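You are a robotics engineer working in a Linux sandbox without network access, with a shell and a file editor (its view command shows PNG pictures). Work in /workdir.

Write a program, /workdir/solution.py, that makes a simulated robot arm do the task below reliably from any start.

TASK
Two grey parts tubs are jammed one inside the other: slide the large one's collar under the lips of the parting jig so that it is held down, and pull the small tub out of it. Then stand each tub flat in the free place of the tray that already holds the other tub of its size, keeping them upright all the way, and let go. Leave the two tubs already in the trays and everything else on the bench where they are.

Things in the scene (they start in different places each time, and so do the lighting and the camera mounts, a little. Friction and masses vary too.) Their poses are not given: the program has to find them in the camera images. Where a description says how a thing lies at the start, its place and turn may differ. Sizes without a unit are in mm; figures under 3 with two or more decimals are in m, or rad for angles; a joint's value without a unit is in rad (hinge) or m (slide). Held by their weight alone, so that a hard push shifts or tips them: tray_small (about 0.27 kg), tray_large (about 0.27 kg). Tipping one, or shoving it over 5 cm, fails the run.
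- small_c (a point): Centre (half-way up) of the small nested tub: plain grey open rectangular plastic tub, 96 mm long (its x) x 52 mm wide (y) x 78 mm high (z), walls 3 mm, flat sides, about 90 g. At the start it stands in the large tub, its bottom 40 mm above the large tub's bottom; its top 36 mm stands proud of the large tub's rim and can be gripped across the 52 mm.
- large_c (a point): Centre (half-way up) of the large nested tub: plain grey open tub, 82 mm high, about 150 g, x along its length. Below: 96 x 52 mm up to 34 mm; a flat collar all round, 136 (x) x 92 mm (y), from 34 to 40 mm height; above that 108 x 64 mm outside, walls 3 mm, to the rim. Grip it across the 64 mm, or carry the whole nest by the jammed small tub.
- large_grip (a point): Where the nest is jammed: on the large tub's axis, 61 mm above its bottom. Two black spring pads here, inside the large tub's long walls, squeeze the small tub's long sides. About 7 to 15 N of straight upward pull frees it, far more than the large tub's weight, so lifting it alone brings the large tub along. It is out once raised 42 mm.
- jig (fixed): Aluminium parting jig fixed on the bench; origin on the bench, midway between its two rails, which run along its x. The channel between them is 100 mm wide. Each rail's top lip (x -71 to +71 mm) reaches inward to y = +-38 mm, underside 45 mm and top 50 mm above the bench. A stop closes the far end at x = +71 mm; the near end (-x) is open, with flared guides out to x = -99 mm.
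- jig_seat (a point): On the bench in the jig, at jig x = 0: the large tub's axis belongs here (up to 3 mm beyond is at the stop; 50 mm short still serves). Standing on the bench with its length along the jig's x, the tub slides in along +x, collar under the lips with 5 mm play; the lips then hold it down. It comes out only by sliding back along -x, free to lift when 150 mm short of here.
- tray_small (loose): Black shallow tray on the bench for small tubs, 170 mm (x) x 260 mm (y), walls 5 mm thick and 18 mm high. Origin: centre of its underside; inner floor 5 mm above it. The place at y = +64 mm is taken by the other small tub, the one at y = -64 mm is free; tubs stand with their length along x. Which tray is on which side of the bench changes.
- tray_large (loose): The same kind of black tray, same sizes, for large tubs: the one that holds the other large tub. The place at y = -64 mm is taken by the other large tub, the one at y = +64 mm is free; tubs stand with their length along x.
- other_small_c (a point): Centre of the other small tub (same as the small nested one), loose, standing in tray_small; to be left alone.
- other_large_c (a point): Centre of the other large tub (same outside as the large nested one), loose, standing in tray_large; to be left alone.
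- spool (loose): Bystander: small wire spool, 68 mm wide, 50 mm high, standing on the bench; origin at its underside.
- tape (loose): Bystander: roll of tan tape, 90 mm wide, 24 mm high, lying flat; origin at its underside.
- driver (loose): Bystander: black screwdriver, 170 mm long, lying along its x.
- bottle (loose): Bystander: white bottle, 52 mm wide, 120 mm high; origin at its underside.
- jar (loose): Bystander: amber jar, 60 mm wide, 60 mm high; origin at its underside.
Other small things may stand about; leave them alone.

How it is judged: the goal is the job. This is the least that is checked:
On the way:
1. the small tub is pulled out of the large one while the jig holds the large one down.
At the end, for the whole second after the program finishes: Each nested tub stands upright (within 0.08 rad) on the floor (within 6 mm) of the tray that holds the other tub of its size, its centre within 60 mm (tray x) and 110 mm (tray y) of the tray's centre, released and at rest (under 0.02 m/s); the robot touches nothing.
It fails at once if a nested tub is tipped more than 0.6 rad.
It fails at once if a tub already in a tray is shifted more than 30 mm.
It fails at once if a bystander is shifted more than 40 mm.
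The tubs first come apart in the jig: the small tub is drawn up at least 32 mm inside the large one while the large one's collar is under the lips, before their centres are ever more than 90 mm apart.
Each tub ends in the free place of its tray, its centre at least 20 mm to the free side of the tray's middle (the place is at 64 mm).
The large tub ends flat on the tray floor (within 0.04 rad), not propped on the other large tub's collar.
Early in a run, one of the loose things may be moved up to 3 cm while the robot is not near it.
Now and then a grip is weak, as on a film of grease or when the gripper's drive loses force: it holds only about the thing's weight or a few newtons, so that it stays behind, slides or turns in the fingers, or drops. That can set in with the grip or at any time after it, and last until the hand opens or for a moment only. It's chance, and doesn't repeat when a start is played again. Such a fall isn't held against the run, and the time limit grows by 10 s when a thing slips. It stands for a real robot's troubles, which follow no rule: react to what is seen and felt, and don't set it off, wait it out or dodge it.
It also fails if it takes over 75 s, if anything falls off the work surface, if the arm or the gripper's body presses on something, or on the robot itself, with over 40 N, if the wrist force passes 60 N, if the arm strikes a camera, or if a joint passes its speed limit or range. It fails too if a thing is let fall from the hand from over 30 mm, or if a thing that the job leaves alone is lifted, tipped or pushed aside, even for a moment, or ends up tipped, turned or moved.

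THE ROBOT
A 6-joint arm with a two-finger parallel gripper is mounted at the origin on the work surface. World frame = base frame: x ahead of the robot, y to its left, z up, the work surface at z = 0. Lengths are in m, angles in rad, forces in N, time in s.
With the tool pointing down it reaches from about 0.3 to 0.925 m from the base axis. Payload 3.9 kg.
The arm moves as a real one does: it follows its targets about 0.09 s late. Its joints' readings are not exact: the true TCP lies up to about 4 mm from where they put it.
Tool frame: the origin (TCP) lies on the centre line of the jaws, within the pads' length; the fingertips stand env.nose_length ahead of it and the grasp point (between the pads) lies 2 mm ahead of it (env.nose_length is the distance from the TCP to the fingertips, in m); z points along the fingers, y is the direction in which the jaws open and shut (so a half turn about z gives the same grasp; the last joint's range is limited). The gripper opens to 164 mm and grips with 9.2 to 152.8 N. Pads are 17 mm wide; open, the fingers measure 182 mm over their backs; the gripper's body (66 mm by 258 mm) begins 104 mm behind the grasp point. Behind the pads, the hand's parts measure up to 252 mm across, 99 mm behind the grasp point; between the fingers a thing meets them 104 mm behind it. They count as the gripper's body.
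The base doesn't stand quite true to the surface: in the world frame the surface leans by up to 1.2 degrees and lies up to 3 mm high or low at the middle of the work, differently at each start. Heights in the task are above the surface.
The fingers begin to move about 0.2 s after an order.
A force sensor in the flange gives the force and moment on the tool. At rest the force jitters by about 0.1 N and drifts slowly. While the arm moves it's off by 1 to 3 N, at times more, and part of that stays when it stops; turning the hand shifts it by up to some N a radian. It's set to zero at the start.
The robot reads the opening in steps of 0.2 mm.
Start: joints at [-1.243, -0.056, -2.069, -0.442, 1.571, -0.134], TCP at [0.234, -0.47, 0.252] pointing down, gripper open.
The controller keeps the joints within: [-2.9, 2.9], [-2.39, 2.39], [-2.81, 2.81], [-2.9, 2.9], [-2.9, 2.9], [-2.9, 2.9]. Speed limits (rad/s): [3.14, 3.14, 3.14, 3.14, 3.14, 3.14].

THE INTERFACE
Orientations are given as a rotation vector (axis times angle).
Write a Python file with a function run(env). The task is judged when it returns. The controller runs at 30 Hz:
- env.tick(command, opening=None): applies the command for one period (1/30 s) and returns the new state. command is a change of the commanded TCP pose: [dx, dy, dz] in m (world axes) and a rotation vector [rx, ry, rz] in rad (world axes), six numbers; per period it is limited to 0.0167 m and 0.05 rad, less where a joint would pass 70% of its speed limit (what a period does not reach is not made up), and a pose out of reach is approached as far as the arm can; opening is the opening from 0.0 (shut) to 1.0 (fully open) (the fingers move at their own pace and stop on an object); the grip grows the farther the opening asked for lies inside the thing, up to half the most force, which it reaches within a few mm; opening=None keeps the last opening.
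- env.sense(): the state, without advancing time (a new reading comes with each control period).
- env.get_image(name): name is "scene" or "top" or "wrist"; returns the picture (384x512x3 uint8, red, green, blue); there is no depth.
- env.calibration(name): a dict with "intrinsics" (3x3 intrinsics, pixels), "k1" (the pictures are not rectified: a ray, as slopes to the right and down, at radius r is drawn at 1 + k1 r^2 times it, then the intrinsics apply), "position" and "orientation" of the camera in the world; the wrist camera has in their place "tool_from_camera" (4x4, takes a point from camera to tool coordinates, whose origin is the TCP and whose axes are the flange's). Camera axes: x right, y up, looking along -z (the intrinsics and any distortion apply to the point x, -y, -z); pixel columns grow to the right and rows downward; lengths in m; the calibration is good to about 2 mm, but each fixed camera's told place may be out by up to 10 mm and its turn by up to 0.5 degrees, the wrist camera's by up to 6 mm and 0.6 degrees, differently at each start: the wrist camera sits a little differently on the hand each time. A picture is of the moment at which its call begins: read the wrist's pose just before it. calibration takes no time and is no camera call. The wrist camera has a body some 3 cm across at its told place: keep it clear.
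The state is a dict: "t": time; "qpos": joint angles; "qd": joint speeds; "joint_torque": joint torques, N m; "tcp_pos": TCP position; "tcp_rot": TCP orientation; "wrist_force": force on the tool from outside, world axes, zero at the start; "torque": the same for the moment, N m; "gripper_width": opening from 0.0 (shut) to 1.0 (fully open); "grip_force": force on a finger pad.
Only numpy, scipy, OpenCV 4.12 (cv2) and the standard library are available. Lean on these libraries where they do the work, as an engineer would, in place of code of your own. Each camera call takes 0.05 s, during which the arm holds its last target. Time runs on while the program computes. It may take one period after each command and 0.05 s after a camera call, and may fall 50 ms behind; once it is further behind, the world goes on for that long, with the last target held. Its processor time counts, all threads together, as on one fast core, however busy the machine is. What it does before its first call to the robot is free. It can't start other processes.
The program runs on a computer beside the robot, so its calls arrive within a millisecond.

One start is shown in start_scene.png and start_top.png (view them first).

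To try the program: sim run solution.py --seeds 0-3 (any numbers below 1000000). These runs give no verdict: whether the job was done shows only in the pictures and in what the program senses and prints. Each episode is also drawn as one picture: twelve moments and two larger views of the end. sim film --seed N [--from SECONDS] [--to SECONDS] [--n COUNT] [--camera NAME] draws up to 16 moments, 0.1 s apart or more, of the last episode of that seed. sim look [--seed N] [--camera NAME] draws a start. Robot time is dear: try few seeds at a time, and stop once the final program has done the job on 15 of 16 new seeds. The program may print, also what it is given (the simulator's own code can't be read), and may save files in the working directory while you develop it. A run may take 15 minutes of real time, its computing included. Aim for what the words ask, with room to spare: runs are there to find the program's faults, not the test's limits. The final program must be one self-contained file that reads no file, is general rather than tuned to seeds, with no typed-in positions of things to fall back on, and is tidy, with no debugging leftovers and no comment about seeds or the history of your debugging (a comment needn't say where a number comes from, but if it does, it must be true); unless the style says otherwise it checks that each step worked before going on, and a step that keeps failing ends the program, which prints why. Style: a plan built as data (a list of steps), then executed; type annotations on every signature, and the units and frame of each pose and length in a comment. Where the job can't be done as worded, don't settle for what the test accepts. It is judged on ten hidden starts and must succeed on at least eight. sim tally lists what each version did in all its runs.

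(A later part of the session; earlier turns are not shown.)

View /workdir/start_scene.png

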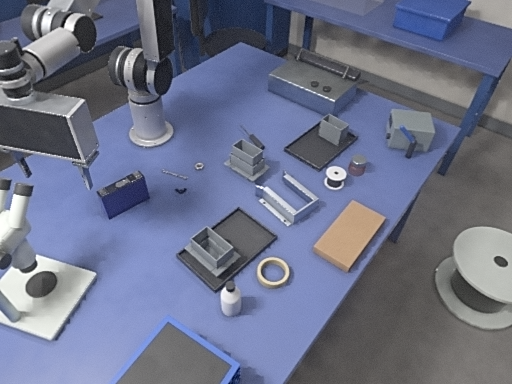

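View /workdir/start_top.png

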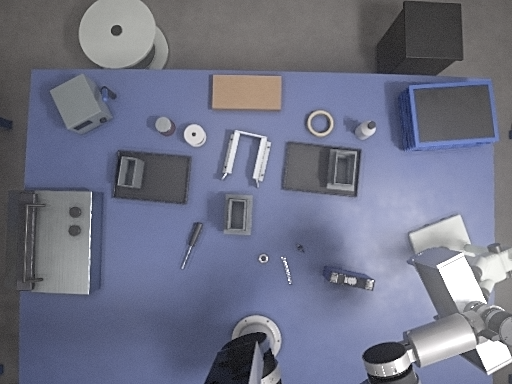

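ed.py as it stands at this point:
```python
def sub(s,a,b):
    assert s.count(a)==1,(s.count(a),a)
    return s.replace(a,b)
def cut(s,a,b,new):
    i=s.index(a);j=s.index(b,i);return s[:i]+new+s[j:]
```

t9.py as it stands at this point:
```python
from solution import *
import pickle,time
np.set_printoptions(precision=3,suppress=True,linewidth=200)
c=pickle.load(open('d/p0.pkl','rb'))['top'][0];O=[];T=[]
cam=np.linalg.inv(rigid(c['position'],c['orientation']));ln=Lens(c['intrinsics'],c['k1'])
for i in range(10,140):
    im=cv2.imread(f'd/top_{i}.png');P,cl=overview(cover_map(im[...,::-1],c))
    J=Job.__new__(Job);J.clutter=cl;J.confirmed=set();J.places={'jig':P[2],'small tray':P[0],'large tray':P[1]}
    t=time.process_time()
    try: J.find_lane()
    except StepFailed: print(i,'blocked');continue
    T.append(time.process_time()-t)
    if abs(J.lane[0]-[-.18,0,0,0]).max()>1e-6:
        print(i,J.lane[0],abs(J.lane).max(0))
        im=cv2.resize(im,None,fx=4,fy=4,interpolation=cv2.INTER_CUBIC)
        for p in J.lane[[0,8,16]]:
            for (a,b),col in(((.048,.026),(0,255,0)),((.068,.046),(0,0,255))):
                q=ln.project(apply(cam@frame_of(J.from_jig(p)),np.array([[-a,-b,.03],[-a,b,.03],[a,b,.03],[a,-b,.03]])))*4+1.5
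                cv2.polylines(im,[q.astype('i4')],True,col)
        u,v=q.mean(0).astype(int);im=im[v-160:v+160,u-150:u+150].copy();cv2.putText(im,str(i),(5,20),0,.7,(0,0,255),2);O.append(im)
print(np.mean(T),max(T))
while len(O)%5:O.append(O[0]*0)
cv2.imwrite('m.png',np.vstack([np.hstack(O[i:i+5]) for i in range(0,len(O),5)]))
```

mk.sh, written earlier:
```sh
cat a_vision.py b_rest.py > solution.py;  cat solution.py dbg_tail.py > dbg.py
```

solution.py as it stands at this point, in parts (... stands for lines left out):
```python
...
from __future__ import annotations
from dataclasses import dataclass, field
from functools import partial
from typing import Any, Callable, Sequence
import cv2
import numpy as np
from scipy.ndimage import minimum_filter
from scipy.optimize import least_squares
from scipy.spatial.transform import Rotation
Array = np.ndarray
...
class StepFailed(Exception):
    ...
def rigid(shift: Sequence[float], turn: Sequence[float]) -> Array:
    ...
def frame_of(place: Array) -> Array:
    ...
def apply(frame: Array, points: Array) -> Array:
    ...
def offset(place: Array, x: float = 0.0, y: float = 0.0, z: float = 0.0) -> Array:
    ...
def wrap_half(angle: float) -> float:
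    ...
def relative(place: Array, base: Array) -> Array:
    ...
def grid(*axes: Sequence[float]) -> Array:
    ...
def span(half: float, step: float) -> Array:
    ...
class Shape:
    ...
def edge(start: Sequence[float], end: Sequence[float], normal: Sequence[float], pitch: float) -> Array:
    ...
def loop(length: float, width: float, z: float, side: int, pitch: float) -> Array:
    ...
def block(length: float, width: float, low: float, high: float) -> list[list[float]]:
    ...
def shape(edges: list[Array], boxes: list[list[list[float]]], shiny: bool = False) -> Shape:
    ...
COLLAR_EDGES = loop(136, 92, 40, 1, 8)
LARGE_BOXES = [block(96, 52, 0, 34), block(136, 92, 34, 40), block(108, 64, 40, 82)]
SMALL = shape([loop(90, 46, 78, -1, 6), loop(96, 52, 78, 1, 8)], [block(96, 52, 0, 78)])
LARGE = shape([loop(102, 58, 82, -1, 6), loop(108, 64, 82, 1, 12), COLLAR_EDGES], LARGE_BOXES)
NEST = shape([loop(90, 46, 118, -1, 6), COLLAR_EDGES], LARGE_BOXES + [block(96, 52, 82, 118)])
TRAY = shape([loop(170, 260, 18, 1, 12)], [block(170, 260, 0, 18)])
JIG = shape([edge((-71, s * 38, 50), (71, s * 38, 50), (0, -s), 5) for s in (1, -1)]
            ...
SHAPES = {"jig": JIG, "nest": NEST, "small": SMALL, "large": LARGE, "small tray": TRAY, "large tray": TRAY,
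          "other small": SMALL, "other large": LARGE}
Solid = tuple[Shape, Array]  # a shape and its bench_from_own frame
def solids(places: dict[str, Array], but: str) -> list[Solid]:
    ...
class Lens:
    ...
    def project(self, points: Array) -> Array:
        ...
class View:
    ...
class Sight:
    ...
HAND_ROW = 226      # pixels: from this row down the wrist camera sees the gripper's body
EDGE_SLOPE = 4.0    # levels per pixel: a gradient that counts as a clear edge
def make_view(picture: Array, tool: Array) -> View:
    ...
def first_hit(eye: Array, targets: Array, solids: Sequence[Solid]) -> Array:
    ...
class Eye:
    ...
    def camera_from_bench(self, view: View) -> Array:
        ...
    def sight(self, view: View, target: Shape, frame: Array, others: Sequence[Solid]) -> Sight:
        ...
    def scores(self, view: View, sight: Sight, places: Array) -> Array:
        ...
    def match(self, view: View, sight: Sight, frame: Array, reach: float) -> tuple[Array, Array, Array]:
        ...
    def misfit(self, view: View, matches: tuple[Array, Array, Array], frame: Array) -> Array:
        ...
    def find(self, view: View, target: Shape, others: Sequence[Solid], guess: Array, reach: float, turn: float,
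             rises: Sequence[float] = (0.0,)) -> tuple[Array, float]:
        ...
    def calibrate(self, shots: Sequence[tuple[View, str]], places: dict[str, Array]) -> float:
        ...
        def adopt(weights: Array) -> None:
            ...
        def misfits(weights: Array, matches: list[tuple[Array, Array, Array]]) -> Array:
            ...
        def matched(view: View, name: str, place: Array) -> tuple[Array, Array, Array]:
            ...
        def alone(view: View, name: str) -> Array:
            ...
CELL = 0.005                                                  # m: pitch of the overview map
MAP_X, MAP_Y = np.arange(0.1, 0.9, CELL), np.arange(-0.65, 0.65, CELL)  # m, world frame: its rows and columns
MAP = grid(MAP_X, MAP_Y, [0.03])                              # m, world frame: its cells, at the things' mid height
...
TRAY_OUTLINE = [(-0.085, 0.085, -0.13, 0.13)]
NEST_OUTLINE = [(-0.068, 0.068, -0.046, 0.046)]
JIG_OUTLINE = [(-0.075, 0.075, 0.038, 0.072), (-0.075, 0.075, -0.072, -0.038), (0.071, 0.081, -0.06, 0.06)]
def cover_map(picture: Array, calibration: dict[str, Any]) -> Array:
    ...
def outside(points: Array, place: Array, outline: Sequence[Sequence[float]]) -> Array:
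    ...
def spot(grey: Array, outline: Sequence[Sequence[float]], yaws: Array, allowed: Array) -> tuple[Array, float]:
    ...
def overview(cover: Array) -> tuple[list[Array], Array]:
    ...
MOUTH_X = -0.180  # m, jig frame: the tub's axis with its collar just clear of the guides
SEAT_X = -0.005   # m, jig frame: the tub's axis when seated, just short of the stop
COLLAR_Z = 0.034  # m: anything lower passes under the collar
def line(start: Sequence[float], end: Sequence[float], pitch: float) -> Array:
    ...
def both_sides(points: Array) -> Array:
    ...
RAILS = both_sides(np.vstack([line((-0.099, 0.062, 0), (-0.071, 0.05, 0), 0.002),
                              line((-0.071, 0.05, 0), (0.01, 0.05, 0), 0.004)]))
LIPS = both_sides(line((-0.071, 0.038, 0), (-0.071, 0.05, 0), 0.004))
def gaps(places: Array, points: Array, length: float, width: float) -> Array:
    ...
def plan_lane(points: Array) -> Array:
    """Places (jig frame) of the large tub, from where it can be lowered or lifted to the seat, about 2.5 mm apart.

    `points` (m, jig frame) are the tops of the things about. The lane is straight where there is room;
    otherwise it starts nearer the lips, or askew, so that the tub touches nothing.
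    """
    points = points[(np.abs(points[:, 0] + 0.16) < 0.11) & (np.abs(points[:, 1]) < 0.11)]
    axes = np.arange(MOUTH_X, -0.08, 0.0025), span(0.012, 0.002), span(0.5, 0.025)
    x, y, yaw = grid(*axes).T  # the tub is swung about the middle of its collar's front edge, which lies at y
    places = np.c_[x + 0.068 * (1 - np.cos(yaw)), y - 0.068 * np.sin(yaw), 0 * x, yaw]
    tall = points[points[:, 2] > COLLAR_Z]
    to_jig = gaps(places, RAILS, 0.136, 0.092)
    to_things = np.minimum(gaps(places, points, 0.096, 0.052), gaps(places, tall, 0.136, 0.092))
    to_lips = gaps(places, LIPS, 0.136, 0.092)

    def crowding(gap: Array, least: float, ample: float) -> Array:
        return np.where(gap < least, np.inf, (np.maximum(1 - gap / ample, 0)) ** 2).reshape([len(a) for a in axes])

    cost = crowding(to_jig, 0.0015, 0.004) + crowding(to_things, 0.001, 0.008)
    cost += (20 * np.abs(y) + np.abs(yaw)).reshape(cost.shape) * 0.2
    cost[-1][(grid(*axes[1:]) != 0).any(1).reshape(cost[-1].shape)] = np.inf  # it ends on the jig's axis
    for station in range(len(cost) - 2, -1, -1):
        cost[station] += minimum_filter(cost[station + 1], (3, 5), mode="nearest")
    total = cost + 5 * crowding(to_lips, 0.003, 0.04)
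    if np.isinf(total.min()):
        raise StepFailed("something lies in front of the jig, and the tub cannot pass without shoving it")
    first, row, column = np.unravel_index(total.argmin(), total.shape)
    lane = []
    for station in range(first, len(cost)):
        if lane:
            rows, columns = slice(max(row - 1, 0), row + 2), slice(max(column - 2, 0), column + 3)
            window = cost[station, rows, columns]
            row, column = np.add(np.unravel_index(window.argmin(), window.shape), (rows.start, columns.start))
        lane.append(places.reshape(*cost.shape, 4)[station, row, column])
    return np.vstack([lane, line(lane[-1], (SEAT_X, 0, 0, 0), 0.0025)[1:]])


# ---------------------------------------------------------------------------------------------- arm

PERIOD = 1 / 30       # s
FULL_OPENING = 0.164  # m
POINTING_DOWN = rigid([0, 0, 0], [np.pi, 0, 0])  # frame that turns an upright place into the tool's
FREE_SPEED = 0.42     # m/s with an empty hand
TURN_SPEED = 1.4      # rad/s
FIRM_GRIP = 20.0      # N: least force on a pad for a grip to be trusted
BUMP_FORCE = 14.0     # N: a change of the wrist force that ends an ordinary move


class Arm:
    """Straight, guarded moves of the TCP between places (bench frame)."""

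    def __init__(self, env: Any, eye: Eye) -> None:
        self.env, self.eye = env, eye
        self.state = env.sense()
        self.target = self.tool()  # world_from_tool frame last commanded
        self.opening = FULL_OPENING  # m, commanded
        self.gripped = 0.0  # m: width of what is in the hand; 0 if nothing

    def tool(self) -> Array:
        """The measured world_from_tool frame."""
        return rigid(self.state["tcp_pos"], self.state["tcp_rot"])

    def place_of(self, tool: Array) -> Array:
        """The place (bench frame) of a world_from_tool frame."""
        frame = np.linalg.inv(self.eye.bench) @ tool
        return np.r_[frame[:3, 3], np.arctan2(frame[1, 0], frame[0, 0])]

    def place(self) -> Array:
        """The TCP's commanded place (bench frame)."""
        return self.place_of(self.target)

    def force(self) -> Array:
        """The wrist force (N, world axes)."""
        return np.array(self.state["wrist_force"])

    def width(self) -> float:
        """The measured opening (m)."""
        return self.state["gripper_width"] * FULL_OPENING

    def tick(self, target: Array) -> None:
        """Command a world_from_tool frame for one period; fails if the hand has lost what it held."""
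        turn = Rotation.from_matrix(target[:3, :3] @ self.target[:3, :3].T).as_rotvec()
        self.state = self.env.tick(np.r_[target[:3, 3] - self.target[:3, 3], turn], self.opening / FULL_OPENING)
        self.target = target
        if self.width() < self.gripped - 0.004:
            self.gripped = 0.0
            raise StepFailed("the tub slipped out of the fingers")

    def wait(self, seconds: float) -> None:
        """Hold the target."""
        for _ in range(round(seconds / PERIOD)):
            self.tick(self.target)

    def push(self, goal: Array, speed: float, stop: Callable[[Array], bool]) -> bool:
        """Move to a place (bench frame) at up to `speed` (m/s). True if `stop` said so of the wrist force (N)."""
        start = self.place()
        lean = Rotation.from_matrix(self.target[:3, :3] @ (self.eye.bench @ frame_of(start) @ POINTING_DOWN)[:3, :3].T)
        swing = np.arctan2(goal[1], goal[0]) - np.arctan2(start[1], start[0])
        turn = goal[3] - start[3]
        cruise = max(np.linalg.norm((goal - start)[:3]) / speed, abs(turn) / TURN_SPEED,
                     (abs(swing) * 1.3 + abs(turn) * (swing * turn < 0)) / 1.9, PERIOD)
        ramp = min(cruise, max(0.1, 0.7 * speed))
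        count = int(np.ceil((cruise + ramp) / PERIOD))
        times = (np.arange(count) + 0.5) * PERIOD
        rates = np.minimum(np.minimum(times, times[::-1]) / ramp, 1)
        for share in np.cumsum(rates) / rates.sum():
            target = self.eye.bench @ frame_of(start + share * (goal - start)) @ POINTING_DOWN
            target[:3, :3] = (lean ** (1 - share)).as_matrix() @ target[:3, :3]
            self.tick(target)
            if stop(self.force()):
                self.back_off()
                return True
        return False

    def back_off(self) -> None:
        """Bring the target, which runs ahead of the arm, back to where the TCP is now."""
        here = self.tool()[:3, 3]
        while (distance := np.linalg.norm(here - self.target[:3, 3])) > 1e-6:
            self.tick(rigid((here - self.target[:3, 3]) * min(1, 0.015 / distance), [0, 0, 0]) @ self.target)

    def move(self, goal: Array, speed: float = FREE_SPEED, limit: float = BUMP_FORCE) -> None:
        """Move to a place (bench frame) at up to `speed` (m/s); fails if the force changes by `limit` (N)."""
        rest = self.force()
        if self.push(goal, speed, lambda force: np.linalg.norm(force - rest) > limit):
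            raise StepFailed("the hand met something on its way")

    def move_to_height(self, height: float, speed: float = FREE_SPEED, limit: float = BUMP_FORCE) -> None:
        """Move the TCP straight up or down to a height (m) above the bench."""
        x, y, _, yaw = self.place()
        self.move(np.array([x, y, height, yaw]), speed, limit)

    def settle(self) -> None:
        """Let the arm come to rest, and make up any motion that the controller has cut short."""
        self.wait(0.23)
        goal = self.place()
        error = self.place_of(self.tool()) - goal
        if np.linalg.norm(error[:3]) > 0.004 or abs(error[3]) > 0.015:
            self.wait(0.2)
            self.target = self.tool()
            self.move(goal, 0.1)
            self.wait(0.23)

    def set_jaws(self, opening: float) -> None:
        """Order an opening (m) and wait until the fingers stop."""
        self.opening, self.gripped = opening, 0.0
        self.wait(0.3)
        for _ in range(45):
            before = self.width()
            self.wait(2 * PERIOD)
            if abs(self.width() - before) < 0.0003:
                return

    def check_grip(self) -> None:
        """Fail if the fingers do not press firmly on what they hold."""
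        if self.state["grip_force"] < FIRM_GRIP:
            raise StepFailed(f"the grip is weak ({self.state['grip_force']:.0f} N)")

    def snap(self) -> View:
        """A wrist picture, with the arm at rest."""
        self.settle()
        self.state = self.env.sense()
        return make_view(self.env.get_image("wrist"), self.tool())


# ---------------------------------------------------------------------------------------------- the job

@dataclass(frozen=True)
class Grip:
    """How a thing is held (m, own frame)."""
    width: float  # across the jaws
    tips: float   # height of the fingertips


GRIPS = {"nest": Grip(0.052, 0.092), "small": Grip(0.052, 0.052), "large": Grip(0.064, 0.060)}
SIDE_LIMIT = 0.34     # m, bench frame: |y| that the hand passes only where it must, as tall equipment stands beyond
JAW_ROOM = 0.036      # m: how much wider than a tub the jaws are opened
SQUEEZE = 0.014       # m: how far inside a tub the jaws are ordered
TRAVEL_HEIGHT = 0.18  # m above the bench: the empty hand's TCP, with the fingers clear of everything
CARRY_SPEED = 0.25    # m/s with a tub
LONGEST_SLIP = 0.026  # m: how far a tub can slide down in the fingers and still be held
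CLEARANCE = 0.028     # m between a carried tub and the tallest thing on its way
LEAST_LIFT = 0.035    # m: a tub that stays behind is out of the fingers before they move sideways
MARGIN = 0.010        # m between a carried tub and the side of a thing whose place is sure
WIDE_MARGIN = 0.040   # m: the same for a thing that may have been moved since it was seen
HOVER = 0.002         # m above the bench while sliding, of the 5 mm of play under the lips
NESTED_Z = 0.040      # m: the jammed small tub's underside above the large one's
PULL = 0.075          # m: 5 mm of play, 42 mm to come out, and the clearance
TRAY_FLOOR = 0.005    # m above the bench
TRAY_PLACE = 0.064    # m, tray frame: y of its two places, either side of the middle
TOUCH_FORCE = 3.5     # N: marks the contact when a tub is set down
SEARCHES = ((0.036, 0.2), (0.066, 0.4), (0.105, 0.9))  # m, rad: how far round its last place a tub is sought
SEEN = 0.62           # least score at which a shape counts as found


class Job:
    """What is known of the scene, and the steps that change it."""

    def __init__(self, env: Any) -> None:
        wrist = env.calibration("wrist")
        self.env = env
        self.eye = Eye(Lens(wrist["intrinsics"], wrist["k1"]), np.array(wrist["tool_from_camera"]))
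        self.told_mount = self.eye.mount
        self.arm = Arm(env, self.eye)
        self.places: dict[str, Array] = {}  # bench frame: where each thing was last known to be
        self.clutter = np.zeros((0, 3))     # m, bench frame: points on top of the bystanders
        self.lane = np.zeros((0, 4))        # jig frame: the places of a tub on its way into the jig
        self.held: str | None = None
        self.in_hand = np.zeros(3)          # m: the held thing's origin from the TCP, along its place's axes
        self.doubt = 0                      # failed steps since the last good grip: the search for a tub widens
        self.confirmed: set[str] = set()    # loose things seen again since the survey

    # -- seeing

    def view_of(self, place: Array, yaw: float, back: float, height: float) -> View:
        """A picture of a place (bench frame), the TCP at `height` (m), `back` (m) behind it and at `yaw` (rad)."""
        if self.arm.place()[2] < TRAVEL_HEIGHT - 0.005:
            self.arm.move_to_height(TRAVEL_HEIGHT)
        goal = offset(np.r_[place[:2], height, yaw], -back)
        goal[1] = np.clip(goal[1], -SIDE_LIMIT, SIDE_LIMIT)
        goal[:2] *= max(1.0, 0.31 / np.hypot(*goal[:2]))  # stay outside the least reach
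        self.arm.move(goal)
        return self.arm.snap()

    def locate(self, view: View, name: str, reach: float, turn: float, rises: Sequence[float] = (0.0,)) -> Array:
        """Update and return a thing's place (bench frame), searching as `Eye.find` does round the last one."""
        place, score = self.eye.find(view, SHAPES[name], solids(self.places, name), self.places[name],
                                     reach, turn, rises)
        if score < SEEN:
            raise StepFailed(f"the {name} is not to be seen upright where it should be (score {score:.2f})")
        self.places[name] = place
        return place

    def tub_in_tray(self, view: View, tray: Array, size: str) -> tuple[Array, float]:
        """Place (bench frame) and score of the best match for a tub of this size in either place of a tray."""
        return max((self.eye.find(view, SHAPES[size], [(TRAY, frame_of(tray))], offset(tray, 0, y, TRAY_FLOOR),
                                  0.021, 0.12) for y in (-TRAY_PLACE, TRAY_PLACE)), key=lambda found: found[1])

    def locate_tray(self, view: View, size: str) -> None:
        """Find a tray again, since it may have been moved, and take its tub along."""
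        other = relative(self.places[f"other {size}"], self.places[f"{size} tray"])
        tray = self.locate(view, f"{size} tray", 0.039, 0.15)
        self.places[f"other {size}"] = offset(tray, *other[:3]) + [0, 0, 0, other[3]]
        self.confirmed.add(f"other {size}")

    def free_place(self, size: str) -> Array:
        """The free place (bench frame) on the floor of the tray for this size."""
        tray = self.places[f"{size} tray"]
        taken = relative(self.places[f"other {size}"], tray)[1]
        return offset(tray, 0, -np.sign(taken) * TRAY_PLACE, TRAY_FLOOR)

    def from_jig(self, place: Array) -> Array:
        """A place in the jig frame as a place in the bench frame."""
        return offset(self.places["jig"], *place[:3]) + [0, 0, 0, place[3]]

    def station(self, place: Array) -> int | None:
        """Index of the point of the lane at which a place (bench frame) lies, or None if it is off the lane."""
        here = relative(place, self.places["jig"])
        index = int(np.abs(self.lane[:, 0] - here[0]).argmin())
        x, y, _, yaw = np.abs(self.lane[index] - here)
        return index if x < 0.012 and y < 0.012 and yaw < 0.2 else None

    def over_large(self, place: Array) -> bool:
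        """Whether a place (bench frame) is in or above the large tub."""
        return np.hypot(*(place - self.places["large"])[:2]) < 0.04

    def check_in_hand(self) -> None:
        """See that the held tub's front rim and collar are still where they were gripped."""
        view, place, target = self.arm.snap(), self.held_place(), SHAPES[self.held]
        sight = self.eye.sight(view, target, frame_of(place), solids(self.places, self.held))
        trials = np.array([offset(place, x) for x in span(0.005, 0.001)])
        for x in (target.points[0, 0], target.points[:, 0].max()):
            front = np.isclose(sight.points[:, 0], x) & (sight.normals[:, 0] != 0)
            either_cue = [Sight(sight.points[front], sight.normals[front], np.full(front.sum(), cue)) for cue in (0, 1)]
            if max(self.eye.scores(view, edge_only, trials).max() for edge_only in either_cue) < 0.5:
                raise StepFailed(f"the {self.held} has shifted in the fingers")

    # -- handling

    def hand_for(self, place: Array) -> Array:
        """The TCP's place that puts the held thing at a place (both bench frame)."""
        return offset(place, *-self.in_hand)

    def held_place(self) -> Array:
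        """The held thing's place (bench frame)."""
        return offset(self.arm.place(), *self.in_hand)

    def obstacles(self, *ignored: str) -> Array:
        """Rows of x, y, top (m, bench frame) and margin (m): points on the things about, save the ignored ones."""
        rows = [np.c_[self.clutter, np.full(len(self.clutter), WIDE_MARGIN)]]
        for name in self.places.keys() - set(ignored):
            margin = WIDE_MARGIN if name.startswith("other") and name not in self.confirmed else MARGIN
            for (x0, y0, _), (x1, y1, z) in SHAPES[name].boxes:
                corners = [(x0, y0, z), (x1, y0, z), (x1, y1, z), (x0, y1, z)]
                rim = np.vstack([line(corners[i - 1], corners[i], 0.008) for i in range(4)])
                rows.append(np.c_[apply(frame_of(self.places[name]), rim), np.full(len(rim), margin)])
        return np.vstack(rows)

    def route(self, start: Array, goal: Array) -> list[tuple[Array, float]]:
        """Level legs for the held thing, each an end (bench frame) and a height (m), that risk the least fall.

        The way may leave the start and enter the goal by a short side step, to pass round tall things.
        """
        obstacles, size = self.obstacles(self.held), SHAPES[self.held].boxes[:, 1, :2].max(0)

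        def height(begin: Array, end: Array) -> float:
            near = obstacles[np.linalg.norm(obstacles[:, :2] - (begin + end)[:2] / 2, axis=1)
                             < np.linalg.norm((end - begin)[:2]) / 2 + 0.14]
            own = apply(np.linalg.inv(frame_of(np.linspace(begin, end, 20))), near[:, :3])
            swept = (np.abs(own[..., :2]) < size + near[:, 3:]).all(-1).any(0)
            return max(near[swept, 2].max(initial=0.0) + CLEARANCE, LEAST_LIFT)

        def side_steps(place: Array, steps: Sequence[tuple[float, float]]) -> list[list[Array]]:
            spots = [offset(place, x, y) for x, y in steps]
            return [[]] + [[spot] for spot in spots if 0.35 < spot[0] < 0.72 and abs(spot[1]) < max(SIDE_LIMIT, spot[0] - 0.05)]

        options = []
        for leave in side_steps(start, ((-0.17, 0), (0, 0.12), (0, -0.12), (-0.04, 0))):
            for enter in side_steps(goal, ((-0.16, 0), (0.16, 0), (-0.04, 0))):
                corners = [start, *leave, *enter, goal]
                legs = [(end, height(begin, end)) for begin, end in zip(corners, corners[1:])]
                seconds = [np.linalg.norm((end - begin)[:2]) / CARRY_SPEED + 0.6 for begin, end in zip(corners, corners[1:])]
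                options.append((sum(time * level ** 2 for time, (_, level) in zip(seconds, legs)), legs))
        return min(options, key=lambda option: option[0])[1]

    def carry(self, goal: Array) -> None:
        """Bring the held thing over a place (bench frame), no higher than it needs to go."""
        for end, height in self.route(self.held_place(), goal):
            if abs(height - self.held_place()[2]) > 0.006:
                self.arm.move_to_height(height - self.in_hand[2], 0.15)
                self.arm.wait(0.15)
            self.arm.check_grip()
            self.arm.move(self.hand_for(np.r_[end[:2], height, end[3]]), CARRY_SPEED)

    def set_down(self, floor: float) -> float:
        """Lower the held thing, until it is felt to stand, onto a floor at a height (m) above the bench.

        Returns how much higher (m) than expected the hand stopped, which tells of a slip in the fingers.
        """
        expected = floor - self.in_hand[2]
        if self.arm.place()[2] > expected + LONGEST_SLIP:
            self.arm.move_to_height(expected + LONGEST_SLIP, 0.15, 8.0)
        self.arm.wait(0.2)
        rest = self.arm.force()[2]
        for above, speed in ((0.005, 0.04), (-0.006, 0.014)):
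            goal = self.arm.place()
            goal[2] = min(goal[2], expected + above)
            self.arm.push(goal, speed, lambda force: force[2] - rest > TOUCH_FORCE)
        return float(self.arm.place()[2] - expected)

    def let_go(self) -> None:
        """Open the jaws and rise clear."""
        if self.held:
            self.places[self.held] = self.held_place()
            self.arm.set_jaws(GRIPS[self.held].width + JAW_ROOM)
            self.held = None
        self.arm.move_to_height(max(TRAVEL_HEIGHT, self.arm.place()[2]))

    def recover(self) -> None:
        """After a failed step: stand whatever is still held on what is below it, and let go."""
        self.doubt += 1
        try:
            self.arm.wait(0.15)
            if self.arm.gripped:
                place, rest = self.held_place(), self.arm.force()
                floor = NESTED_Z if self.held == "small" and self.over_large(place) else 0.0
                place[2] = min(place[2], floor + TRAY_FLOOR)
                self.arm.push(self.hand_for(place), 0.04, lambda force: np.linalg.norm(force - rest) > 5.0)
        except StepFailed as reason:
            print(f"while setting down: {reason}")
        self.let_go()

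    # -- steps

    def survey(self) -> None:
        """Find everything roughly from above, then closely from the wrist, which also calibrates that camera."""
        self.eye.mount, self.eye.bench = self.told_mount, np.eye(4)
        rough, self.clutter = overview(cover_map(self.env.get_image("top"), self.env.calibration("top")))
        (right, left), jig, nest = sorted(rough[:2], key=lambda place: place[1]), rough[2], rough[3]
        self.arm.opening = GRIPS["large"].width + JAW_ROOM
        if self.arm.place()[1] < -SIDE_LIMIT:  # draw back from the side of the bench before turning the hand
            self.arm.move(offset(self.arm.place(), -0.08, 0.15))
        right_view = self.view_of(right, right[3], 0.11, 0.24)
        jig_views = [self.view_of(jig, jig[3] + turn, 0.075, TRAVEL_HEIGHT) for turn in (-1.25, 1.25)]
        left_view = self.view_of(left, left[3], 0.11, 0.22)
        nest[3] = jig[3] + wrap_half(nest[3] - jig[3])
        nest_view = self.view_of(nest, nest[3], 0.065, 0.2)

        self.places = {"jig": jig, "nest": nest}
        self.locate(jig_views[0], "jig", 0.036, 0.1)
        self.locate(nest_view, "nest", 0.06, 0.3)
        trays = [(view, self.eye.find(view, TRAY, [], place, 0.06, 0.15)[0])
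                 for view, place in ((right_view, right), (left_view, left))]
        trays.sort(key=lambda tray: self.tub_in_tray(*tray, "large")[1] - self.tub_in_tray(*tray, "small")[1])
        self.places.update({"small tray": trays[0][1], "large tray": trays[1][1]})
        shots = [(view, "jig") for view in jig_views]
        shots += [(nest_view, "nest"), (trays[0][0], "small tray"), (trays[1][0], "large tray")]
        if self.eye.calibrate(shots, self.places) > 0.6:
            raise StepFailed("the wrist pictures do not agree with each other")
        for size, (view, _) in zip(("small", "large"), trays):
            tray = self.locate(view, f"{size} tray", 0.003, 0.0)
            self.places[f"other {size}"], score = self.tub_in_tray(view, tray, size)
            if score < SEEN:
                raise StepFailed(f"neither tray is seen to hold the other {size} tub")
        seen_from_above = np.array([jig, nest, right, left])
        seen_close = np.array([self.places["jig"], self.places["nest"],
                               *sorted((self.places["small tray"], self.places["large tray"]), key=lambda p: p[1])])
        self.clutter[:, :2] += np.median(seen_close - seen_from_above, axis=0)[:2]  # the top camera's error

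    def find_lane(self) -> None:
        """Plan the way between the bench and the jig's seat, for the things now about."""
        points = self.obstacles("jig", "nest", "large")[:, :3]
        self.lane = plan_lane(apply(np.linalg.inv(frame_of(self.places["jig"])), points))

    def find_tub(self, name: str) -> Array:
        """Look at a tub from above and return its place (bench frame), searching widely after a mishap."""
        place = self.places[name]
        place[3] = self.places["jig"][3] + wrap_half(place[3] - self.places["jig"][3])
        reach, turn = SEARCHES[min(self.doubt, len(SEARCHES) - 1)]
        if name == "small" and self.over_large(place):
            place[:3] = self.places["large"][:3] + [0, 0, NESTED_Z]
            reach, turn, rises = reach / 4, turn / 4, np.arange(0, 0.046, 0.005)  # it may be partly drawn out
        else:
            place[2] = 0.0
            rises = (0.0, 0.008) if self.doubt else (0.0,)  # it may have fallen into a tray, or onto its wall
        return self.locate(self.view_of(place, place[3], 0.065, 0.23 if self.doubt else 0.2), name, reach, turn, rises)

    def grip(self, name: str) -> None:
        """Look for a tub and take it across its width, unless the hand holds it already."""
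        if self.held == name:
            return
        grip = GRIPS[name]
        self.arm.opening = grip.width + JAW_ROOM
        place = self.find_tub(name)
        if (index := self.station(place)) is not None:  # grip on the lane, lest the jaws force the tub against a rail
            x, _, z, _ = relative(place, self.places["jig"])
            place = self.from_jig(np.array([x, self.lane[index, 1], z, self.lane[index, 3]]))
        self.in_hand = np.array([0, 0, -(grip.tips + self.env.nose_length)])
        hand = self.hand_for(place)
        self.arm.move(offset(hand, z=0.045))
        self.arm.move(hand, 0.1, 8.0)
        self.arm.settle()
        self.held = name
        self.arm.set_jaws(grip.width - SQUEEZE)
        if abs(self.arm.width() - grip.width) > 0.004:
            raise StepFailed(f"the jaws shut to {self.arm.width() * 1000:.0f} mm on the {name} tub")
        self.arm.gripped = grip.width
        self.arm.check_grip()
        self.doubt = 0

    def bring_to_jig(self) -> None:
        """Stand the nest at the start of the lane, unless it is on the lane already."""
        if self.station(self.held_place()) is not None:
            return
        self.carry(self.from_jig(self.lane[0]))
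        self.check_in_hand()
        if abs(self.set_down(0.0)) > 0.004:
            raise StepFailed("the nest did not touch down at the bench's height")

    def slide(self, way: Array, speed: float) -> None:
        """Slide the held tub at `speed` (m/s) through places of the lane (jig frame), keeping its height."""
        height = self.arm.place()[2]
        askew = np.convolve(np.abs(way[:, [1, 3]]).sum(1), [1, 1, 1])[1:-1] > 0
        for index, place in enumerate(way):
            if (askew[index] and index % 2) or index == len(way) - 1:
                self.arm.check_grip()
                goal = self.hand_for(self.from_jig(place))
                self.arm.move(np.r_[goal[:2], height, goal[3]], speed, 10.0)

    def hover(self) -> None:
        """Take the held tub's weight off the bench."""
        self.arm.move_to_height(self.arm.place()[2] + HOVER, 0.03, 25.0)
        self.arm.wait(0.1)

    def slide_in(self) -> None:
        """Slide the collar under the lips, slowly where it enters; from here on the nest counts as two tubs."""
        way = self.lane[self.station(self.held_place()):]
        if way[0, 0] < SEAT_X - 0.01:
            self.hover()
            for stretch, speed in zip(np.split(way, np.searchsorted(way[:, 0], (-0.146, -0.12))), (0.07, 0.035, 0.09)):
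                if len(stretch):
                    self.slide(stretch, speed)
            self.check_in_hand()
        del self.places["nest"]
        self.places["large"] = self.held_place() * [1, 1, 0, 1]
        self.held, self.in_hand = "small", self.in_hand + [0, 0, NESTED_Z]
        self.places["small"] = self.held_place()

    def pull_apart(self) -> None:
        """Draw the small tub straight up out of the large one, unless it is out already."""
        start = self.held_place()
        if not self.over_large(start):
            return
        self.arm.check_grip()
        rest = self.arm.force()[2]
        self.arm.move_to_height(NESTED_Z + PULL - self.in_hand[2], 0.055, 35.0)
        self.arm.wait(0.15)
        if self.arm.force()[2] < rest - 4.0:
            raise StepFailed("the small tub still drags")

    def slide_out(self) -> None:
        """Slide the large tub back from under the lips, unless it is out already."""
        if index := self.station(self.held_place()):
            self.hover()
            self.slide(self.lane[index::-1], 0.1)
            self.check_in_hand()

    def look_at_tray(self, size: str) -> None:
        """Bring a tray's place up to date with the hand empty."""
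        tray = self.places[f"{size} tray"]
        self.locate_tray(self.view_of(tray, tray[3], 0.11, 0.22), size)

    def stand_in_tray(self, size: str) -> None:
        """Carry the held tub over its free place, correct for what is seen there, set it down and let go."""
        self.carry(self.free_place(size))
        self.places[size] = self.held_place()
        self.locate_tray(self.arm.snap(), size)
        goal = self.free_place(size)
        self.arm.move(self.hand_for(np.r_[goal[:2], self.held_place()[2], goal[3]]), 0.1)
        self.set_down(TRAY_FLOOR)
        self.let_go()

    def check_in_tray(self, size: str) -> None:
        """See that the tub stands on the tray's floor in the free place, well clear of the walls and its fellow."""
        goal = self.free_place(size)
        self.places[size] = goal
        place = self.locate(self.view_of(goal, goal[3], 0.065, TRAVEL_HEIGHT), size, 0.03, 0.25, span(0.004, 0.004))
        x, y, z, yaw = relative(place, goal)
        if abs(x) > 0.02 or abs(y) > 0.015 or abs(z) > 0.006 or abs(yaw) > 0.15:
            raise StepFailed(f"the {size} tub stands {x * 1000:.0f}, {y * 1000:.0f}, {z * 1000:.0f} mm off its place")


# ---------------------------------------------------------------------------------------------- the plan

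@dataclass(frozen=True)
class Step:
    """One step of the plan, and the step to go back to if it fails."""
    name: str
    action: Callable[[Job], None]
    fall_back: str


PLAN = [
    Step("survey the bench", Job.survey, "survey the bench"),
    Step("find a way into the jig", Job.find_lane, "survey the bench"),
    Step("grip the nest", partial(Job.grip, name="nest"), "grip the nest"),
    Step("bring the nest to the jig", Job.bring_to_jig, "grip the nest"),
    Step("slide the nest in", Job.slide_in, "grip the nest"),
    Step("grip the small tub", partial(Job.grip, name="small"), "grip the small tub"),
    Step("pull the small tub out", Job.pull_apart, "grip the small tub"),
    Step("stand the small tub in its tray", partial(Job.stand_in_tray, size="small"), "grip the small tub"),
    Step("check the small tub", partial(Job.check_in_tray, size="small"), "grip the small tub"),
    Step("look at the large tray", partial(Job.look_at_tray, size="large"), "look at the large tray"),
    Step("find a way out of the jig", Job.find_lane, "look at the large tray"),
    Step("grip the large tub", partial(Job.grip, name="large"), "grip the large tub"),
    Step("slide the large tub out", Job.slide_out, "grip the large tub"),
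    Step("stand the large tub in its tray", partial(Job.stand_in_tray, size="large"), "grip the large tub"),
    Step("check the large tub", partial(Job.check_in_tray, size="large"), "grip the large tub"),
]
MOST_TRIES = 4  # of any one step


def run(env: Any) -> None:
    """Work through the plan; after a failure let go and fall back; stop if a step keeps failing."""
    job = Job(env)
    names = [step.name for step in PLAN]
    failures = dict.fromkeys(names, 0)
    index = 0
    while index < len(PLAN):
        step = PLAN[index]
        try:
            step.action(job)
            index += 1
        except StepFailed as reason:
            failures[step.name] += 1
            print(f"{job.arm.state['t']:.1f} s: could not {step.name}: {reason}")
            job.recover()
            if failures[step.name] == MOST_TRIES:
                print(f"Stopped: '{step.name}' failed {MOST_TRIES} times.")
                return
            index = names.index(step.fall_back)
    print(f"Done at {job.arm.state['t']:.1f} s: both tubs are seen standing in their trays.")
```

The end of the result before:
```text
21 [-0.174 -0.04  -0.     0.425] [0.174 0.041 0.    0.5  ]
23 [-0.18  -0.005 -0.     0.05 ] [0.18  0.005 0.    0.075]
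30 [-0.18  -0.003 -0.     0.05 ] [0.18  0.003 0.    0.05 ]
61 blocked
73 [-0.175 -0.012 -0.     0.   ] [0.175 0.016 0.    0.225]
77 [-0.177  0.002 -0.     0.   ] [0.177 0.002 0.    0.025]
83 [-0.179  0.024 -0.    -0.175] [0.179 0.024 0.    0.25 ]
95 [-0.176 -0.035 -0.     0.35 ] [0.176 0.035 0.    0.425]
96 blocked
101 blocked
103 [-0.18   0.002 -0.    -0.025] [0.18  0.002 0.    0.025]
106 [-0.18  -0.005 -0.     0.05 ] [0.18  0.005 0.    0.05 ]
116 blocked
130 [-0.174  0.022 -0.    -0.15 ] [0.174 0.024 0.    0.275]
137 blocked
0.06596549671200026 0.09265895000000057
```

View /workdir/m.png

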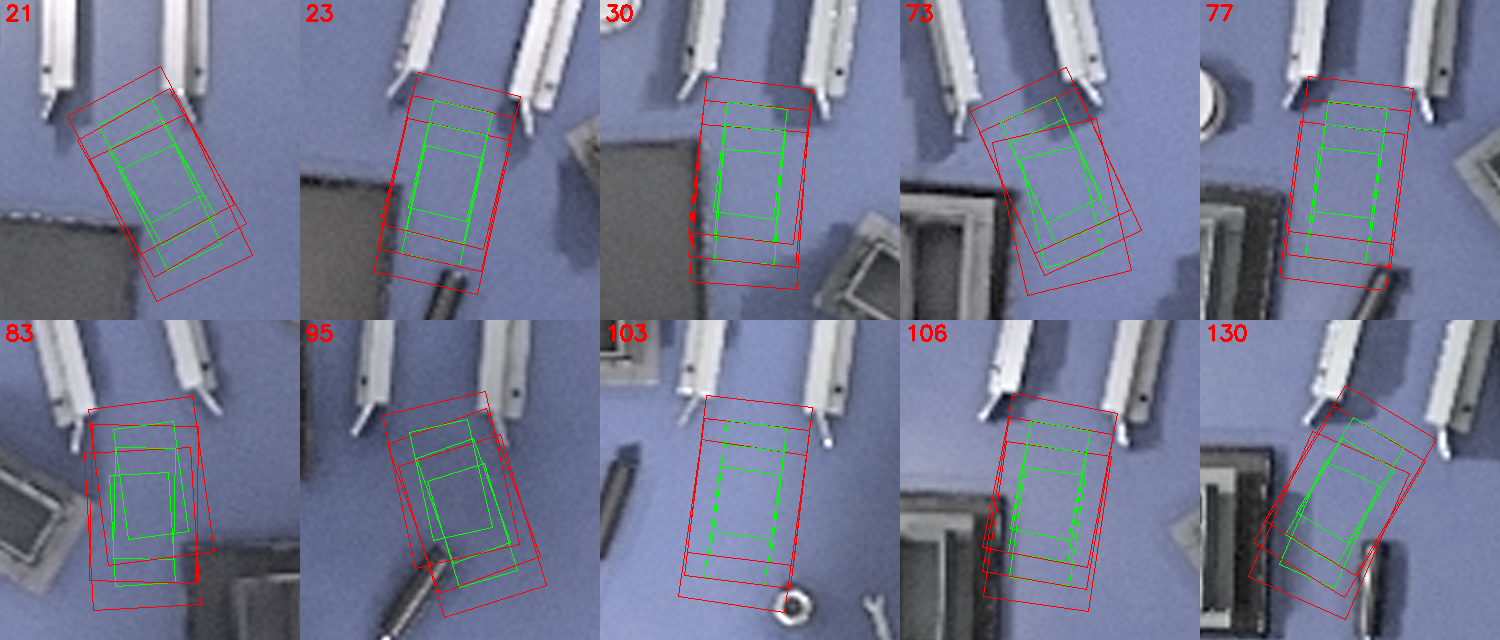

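```bash
cd /workdir; python3 - <<'E'
from ed import *
s=open('b_rest.py').read()
s=sub(s,"to_jig = gaps(places, RAILS, 0.136, 0.092)","to_jig = np.minimum(gaps(places, RAILS, 0.136, 0.092), gaps(places, LIPS, 0.108, 0.064))")
s=sub(s,"5 * crowding(to_lips, 0.003, 0.04)","5 * crowding(to_lips, 0.003, 0.012)")
s=sub(s,"        self.places: dict","        self.home = self.arm.place()        # bench frame: where the hand starts, out of the top camera's way\n        self.places: dict")
s=sub(s,'''        rough, self.clutter =''','''        porch = offset(self.home, -0.08, 0.15)  # the hand turns only once it is this far in from the side
        if self.arm.state["t"] > 0.2:
            self.arm.move(porch)
            self.arm.move(self.home)
            self.arm.settle()
        rough, self.clutter =''')
s=sub(s,'''        if self.arm.place()[1] < -SIDE_LIMIT:  # draw back from the side of the bench before turning the hand
            self.arm.move(offset(self.arm.place(), -0.08, 0.15))
''','''        self.arm.move(porch)
''')
s=sub(s,'''if self.arm.state["t"] > 0.2:''','''if np.linalg.norm(self.arm.place() - self.home) > 0.02:''')
s=sub(s,'''    fall_back: str
''','''    fall_back: str
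    tries: int = 4  # failures of this step at which the program stops
''')
s=sub(s,"MOST_TRIES = 4  # of any one step\n","").replace("MOST_TRIES","step.tries")
s=sub(s,'''Job.find_lane, "survey the bench")''','''Job.find_lane, "survey the bench", tries=2)''')
s=sub(s,'''Job.find_lane, "look at the large tray")''','''Job.find_lane, "look at the large tray", tries=2)''')
open('b_rest.py','w').write(s)
E
sh mk.sh; OMP_NUM_THREADS=1 python3 t9.py; rm log/*.txt; for s in 20-21 73 95 105 108 130; do sim run dbg.py --seeds $s | grep -v drawn; done; grep -E "lane|route|touch|final|FAIL" log/*.txt
```

```text
21 [-0.164 -0.036 -0.     0.425] [0.164 0.037 0.    0.5  ]
23 [-0.152 -0.004 -0.     0.025] [0.152 0.004 0.    0.05 ]
30 [-0.152 -0.002 -0.     0.025] [0.152 0.002 0.    0.025]
61 blocked
73 [-0.157 -0.014 -0.     0.15 ] [0.157 0.016 0.    0.225]
77 [-0.17  0.   -0.    0.  ] [0.17 0.   0.   0.  ]
83 [-0.159  0.018 -0.    -0.2  ] [0.159 0.018 0.    0.225]
95 [-0.163  0.033 -0.    -0.375] [0.163 0.033 0.    0.425]
96 blocked
101 blocked
103 [-0.175  0.    -0.     0.   ] [0.175 0.    0.    0.   ]
106 [-0.152 -0.002 -0.     0.025] [0.152 0.002 0.    0.025]
116 blocked
130 [-0.159  0.02  -0.    -0.2  ] [0.159 0.02  0.    0.275]
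137 blocked
0.08014972454399986 0.10166642000000081
seed 20: ran (44.87 s, 1.17 s of it while the program computed)
  peaks (forces smoothed over 0.04 s; joint_speed as a share of its limit): {'wrist_N': 5.71, 'joint_speed': 0.55}
  printed:
    Done at 43.5 s: both tubs are seen standing in their trays.
    log c0d18e31
seed 21: ran (45.6 s, 1.07 s of it while the program computed)
  peaks (forces smoothed over 0.04 s; joint_speed as a share of its limit): {'wrist_N': 6.79, 'joint_speed': 0.58}
  printed:
    Done at 44.2 s: both tubs are seen standing in their trays.
    log 00330f46
2 run
seed 73: ran (46.63 s, 1.2 s of it while the program computed)
  peaks (forces smoothed over 0.04 s; joint_speed as a share of its limit): {'wrist_N': 8.39, 'joint_speed': 0.58}
  printed:
    Done at 45.3 s: both tubs are seen standing in their trays.
    log b531d690
1 run
seed 95: ran (56.69 s, 1.49 s of it while the program computed)
  peaks (forces smoothed over 0.04 s; joint_speed as a share of its limit): {'wrist_N': 12.11, 'joint_speed': 0.56}
  printed:
    18.9 s: could not bring the nest to the jig: the nest did not touch down at the bench's height
    23.2 s: could not slide the nest in: the grip is weak (2 N)
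    Done at 55.3 s: both tubs are seen standing in their trays.
    log 052c2b8e
1 run
seed 105: ran (48.84 s, 1.71 s of it while the program computed)
  peaks (forces smoothed over 0.04 s; joint_speed as a share of its limit): {'wrist_N': 47.26, 'joint_speed': 0.56}
  printed:
    33.0 s: could not stand the large tub in its tray: the hand met something on its way
    37.4 s: could not stand the large tub in its tray: the hand met something on its way
    41.8 s: could not stand the large tub in its tray: the hand met something on its way
    46.1 s: could not stand the large tub in its tray: the hand met something on its way
    Stopped: 'stand the large tub in its tray' failed 4 times.
    log 6d4ebe3e
1 run
seed 108: ran (44.22 s, 1.08 s of it while the program computed)
  peaks (forces smoothed over 0.04 s; joint_speed as a share of its limit): {'wrist_N': 7.29, 'joint_speed': 0.56}
  printed:
    Done at 42.9 s: both tubs are seen standing in their trays.
    log 5122d7c5
1 run
seed 130: ran (45.53 s, 1.12 s of it while the program computed)
  peaks (forces smoothed over 0.04 s; joint_speed as a share of its limit): {'wrist_N': 6.67, 'joint_speed': 0.56}
  printed:
    Done at 44.2 s: both tubs are seen standing in their trays.
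    log 72fb6f85
1 run
log/00330f46.txt:  9.85   lane [-0.165  -0.0411 -0.      0.475 ] [0.165  0.0411 0.     0.5   ]
log/00330f46.txt: 12.61   route [ 0.4915 -0.1082 -0.      0.1354] [0.4701 0.0537 0.4489]@0.046 [0.5061 0.0711 0.4489]@0.072
log/00330f46.txt: 16.86   touch err mm 0.6
log/00330f46.txt: 23.04   route [ 0.6671  0.108   0.115  -0.0261] [ 0.4971  0.1124 -0.0261]@0.110 [ 0.4094  0.1696 -0.0981]@0.046
log/00330f46.txt: 27.06   touch err mm 1.1
log/00330f46.txt: 28.86   final [-0.0004 -0.0641  0.0065 -0.0006]
log/00330f46.txt: 30.61   lane [-0.165  -0.0411 -0.      0.475 ] [0.165  0.0411 0.     0.5   ]
log/00330f46.txt: 37.58   route [0.5061 0.0711 0.002  0.4489] [0.4701 0.0537 0.4489]@0.072 [ 0.6199 -0.23   -0.0901]@0.046
log/00330f46.txt: 42.48   touch err mm 1.3
log/00330f46.txt: 44.25   final [0.     0.0641 0.0056 0.0005]
log/052c2b8e.txt: 10.61   lane [-0.1628  0.0329 -0.     -0.375 ] [0.1628 0.0329 0.     0.4   ]
log/052c2b8e.txt: 13.37   route [ 0.5055 -0.1648  0.      1.3804] [ 0.3877 -0.1421  1.3804]@0.035 [ 0.408   0.1939 -0.4237]@0.053 [ 0.4445  0.1775 -0.4237]@0.072
log/052c2b8e.txt: 18.92   touch err mm 7.2
log/052c2b8e.txt: 18.92 FAIL the nest did not touch down at the bench's height
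log/052c2b8e.txt: 23.23 FAIL the grip is weak (2 N)
log/052c2b8e.txt: 33.10   route [ 0.6005  0.1369  0.115  -0.0487] [ 0.537  -0.4663 -0.0274]@0.111
log/052c2b8e.txt: 38.02   touch err mm 1.6
log/052c2b8e.txt: 40.15   final [ 0.0008 -0.0645  0.0042  0.0029]
log/052c2b8e.txt: 42.37   lane [-0.1628  0.0329 -0.     -0.375 ] [0.1628 0.0329 0.     0.4   ]
log/052c2b8e.txt: 48.58   route [ 0.4445  0.1775  0.002  -0.4237] [0.5453 0.4469 0.066 ]@0.115
log/052c2b8e.txt: 53.31   touch err mm 0.9
log/052c2b8e.txt: 55.34   final [0.0006 0.0631 0.0073 0.0015]
log/5122d7c5.txt: 10.11   lane [-0.18  0.   -0.    0.  ] [0.18 0.   0.   0.  ]
log/5122d7c5.txt: 12.89   route [ 0.494  -0.1384  0.     -0.6513] [ 0.4622 -0.1142 -0.6513]@0.035 [ 0.4465  0.1007 -0.218 ]@0.053 [ 0.4855  0.0921 -0.218 ]@0.053
log/5122d7c5.txt: 17.44   touch err mm 0.2
log/5122d7c5.txt: 22.39   route [ 0.6564  0.0542  0.115  -0.218 ] [ 0.5983  0.3083 -0.04  ]@0.110
log/5122d7c5.txt: 25.94   touch err mm 0.9
log/5122d7c5.txt: 27.74   final [ 0.0003 -0.064   0.0048  0.0021]
log/5122d7c5.txt: 29.93   lane [-0.18  0.   -0.    0.  ] [0.18 0.   0.   0.  ]
log/5122d7c5.txt: 35.93   route [ 0.4855  0.0921  0.002  -0.218 ] [ 0.4596 -0.0251 -0.218 ]@0.035 [ 0.5275 -0.3891  0.088 ]@0.046
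log/5122d7c5.txt: 41.03   touch err mm 0.5
log/5122d7c5.txt: 42.87   final [-0.0001  0.064   0.0049 -0.0065]
log/6d4ebe3e.txt:  9.70   lane [-0.18  0.   -0.    0.  ] [0.18 0.   0.   0.  ]
log/6d4ebe3e.txt: 12.43   route [ 0.4828  0.0524 -0.     -0.2298] [ 0.4438  0.0615 -0.2298]@0.035 [ 0.416  -0.1298  0.1293]@0.035 [ 0.4557 -0.1246  0.1293]@0.035
log/6d4ebe3e.txt: 16.38   touch err mm 0.4
log/6d4ebe3e.txt: 21.32   route [ 0.6292 -0.1021  0.115   0.1293] [0.6138 0.0169 0.1293]@0.110 [0.5971 0.241  0.0132]@0.046
log/6d4ebe3e.txt: 25.64   touch err mm 1.2
log/6d4ebe3e.txt: 27.44   final [-0.     -0.0647  0.0062  0.0006]
log/6d4ebe3e.txt: 29.49   lane [-0.18  0.   -0.    0.  ] [0.18 0.   0.   0.  ]
log/6d4ebe3e.txt: 32.88   route [ 0.6291 -0.1146 -0.      0.1386] [ 0.4347 -0.2948  0.0183]@0.078
log/6d4ebe3e.txt: 32.98 FAIL the hand met something on its way
log/6d4ebe3e.txt: 37.27   route [ 0.631  -0.1164  0.0004  0.127 ] [ 0.4347 -0.2948  0.0183]@0.078
log/6d4ebe3e.txt: 37.37 FAIL the hand met something on its way
log/6d4ebe3e.txt: 41.66   route [ 0.6339 -0.1158  0.0017  0.1367] [ 0.4347 -0.2948  0.0183]@0.078
log/6d4ebe3e.txt: 41.76 FAIL the hand met something on its way
log/6d4ebe3e.txt: 46.01   route [ 0.6364 -0.1154  0.0005  0.1376] [ 0.4347 -0.2948  0.0183]@0.078
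log/6d4ebe3e.txt: 46.11 FAIL the hand met something on its way
log/72fb6f85.txt: 10.04   lane [-0.1604  0.0228 -0.     -0.25  ] [0.1604 0.0228 0.     0.275 ]
log/72fb6f85.txt: 12.81   route [ 0.5402 -0.0227 -0.      0.1356] [ 0.4399  0.1737 -0.4703]@0.115
log/72fb6f85.txt: 17.26   touch err mm 0.4
log/72fb6f85.txt: 22.88   route [ 0.5865  0.1175  0.115  -0.2203] [ 0.6349 -0.3533 -0.0149]@0.111
log/72fb6f85.txt: 27.32   touch err mm 0.9
log/72fb6f85.txt: 29.12   final [ 0.0004 -0.0639  0.0062 -0.0005]
log/72fb6f85.txt: 31.48   lane [-0.1604  0.0228 -0.     -0.25  ] [0.1604 0.0228 0.     0.275 ]
log/72fb6f85.txt: 37.61   route [ 0.4399  0.1737  0.002  -0.4703] [0.4045 0.4302 0.0094]@0.115
log/72fb6f85.txt: 42.21   touch err mm 1.2
log/72fb6f85.txt: 44.17   final [-0.0004  0.0637  0.007   0.0041]
log/b531d690.txt: 10.18   lane [-0.157  -0.0125 -0.      0.125 ] [0.157  0.0132 0.     0.225 ]
log/b531d690.txt: 12.94   route [ 0.461  -0.1392 -0.     -1.1882] [0.5191 0.0698 0.3415]@0.115
log/b531d690.txt: 17.62   touch err mm 0.9
log/b531d690.txt: 23.51   route [0.6648 0.1146 0.115  0.2165] [ 0.5211 -0.4151  0.1129]@0.111
log/b531d690.txt: 28.26   touch err mm 1.0
log/b531d690.txt: 30.23   final [-0.0002 -0.0646  0.0044 -0.0019]
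log/b531d690.txt: 32.24   lane [-0.157  -0.0125 -0.      0.125 ] [0.157  0.0132 0.     0.225 ]
log/b531d690.txt: 38.92   route [0.5191 0.0698 0.002  0.3415] [ 0.447   0.3048 -0.0821]@0.115
log/b531d690.txt: 43.52   touch err mm 0.9
log/b531d690.txt: 45.28   final [ 0.0001  0.063   0.0067 -0.0093]
log/c0d18e31.txt:  9.97   lane [-0.18  0.   -0.    0.  ] [0.18 0.   0.   0.  ]
log/c0d18e31.txt: 12.76   route [ 0.4577 -0.0948 -0.     -0.4532] [ 0.4217 -0.0773 -0.4532]@0.035 [ 0.3821  0.0867 -0.0139]@0.053 [ 0.4221  0.0861 -0.0139]@0.035
log/c0d18e31.txt: 17.31   touch err mm 0.2
log/c0d18e31.txt: 22.26   route [ 0.5971  0.0837  0.115  -0.0139] [ 0.5317 -0.4534  0.0093]@0.111
log/c0d18e31.txt: 26.94   touch err mm 1.3
log/c0d18e31.txt: 29.04   final [ 0.0003 -0.0642  0.0055  0.0003]
log/c0d18e31.txt: 31.19   lane [-0.18  0.   -0.    0.  ] [0.18 0.   0.   0.  ]
log/c0d18e31.txt: 36.72   route [ 0.4221  0.0861  0.002  -0.0139] [0.5568 0.3952 0.119 ]@0.115
log/c0d18e31.txt: 41.65   touch err mm 0.7
log/c0d18e31.txt: 43.52   final [ 0.0002  0.0635  0.0064 -0.0001]
```

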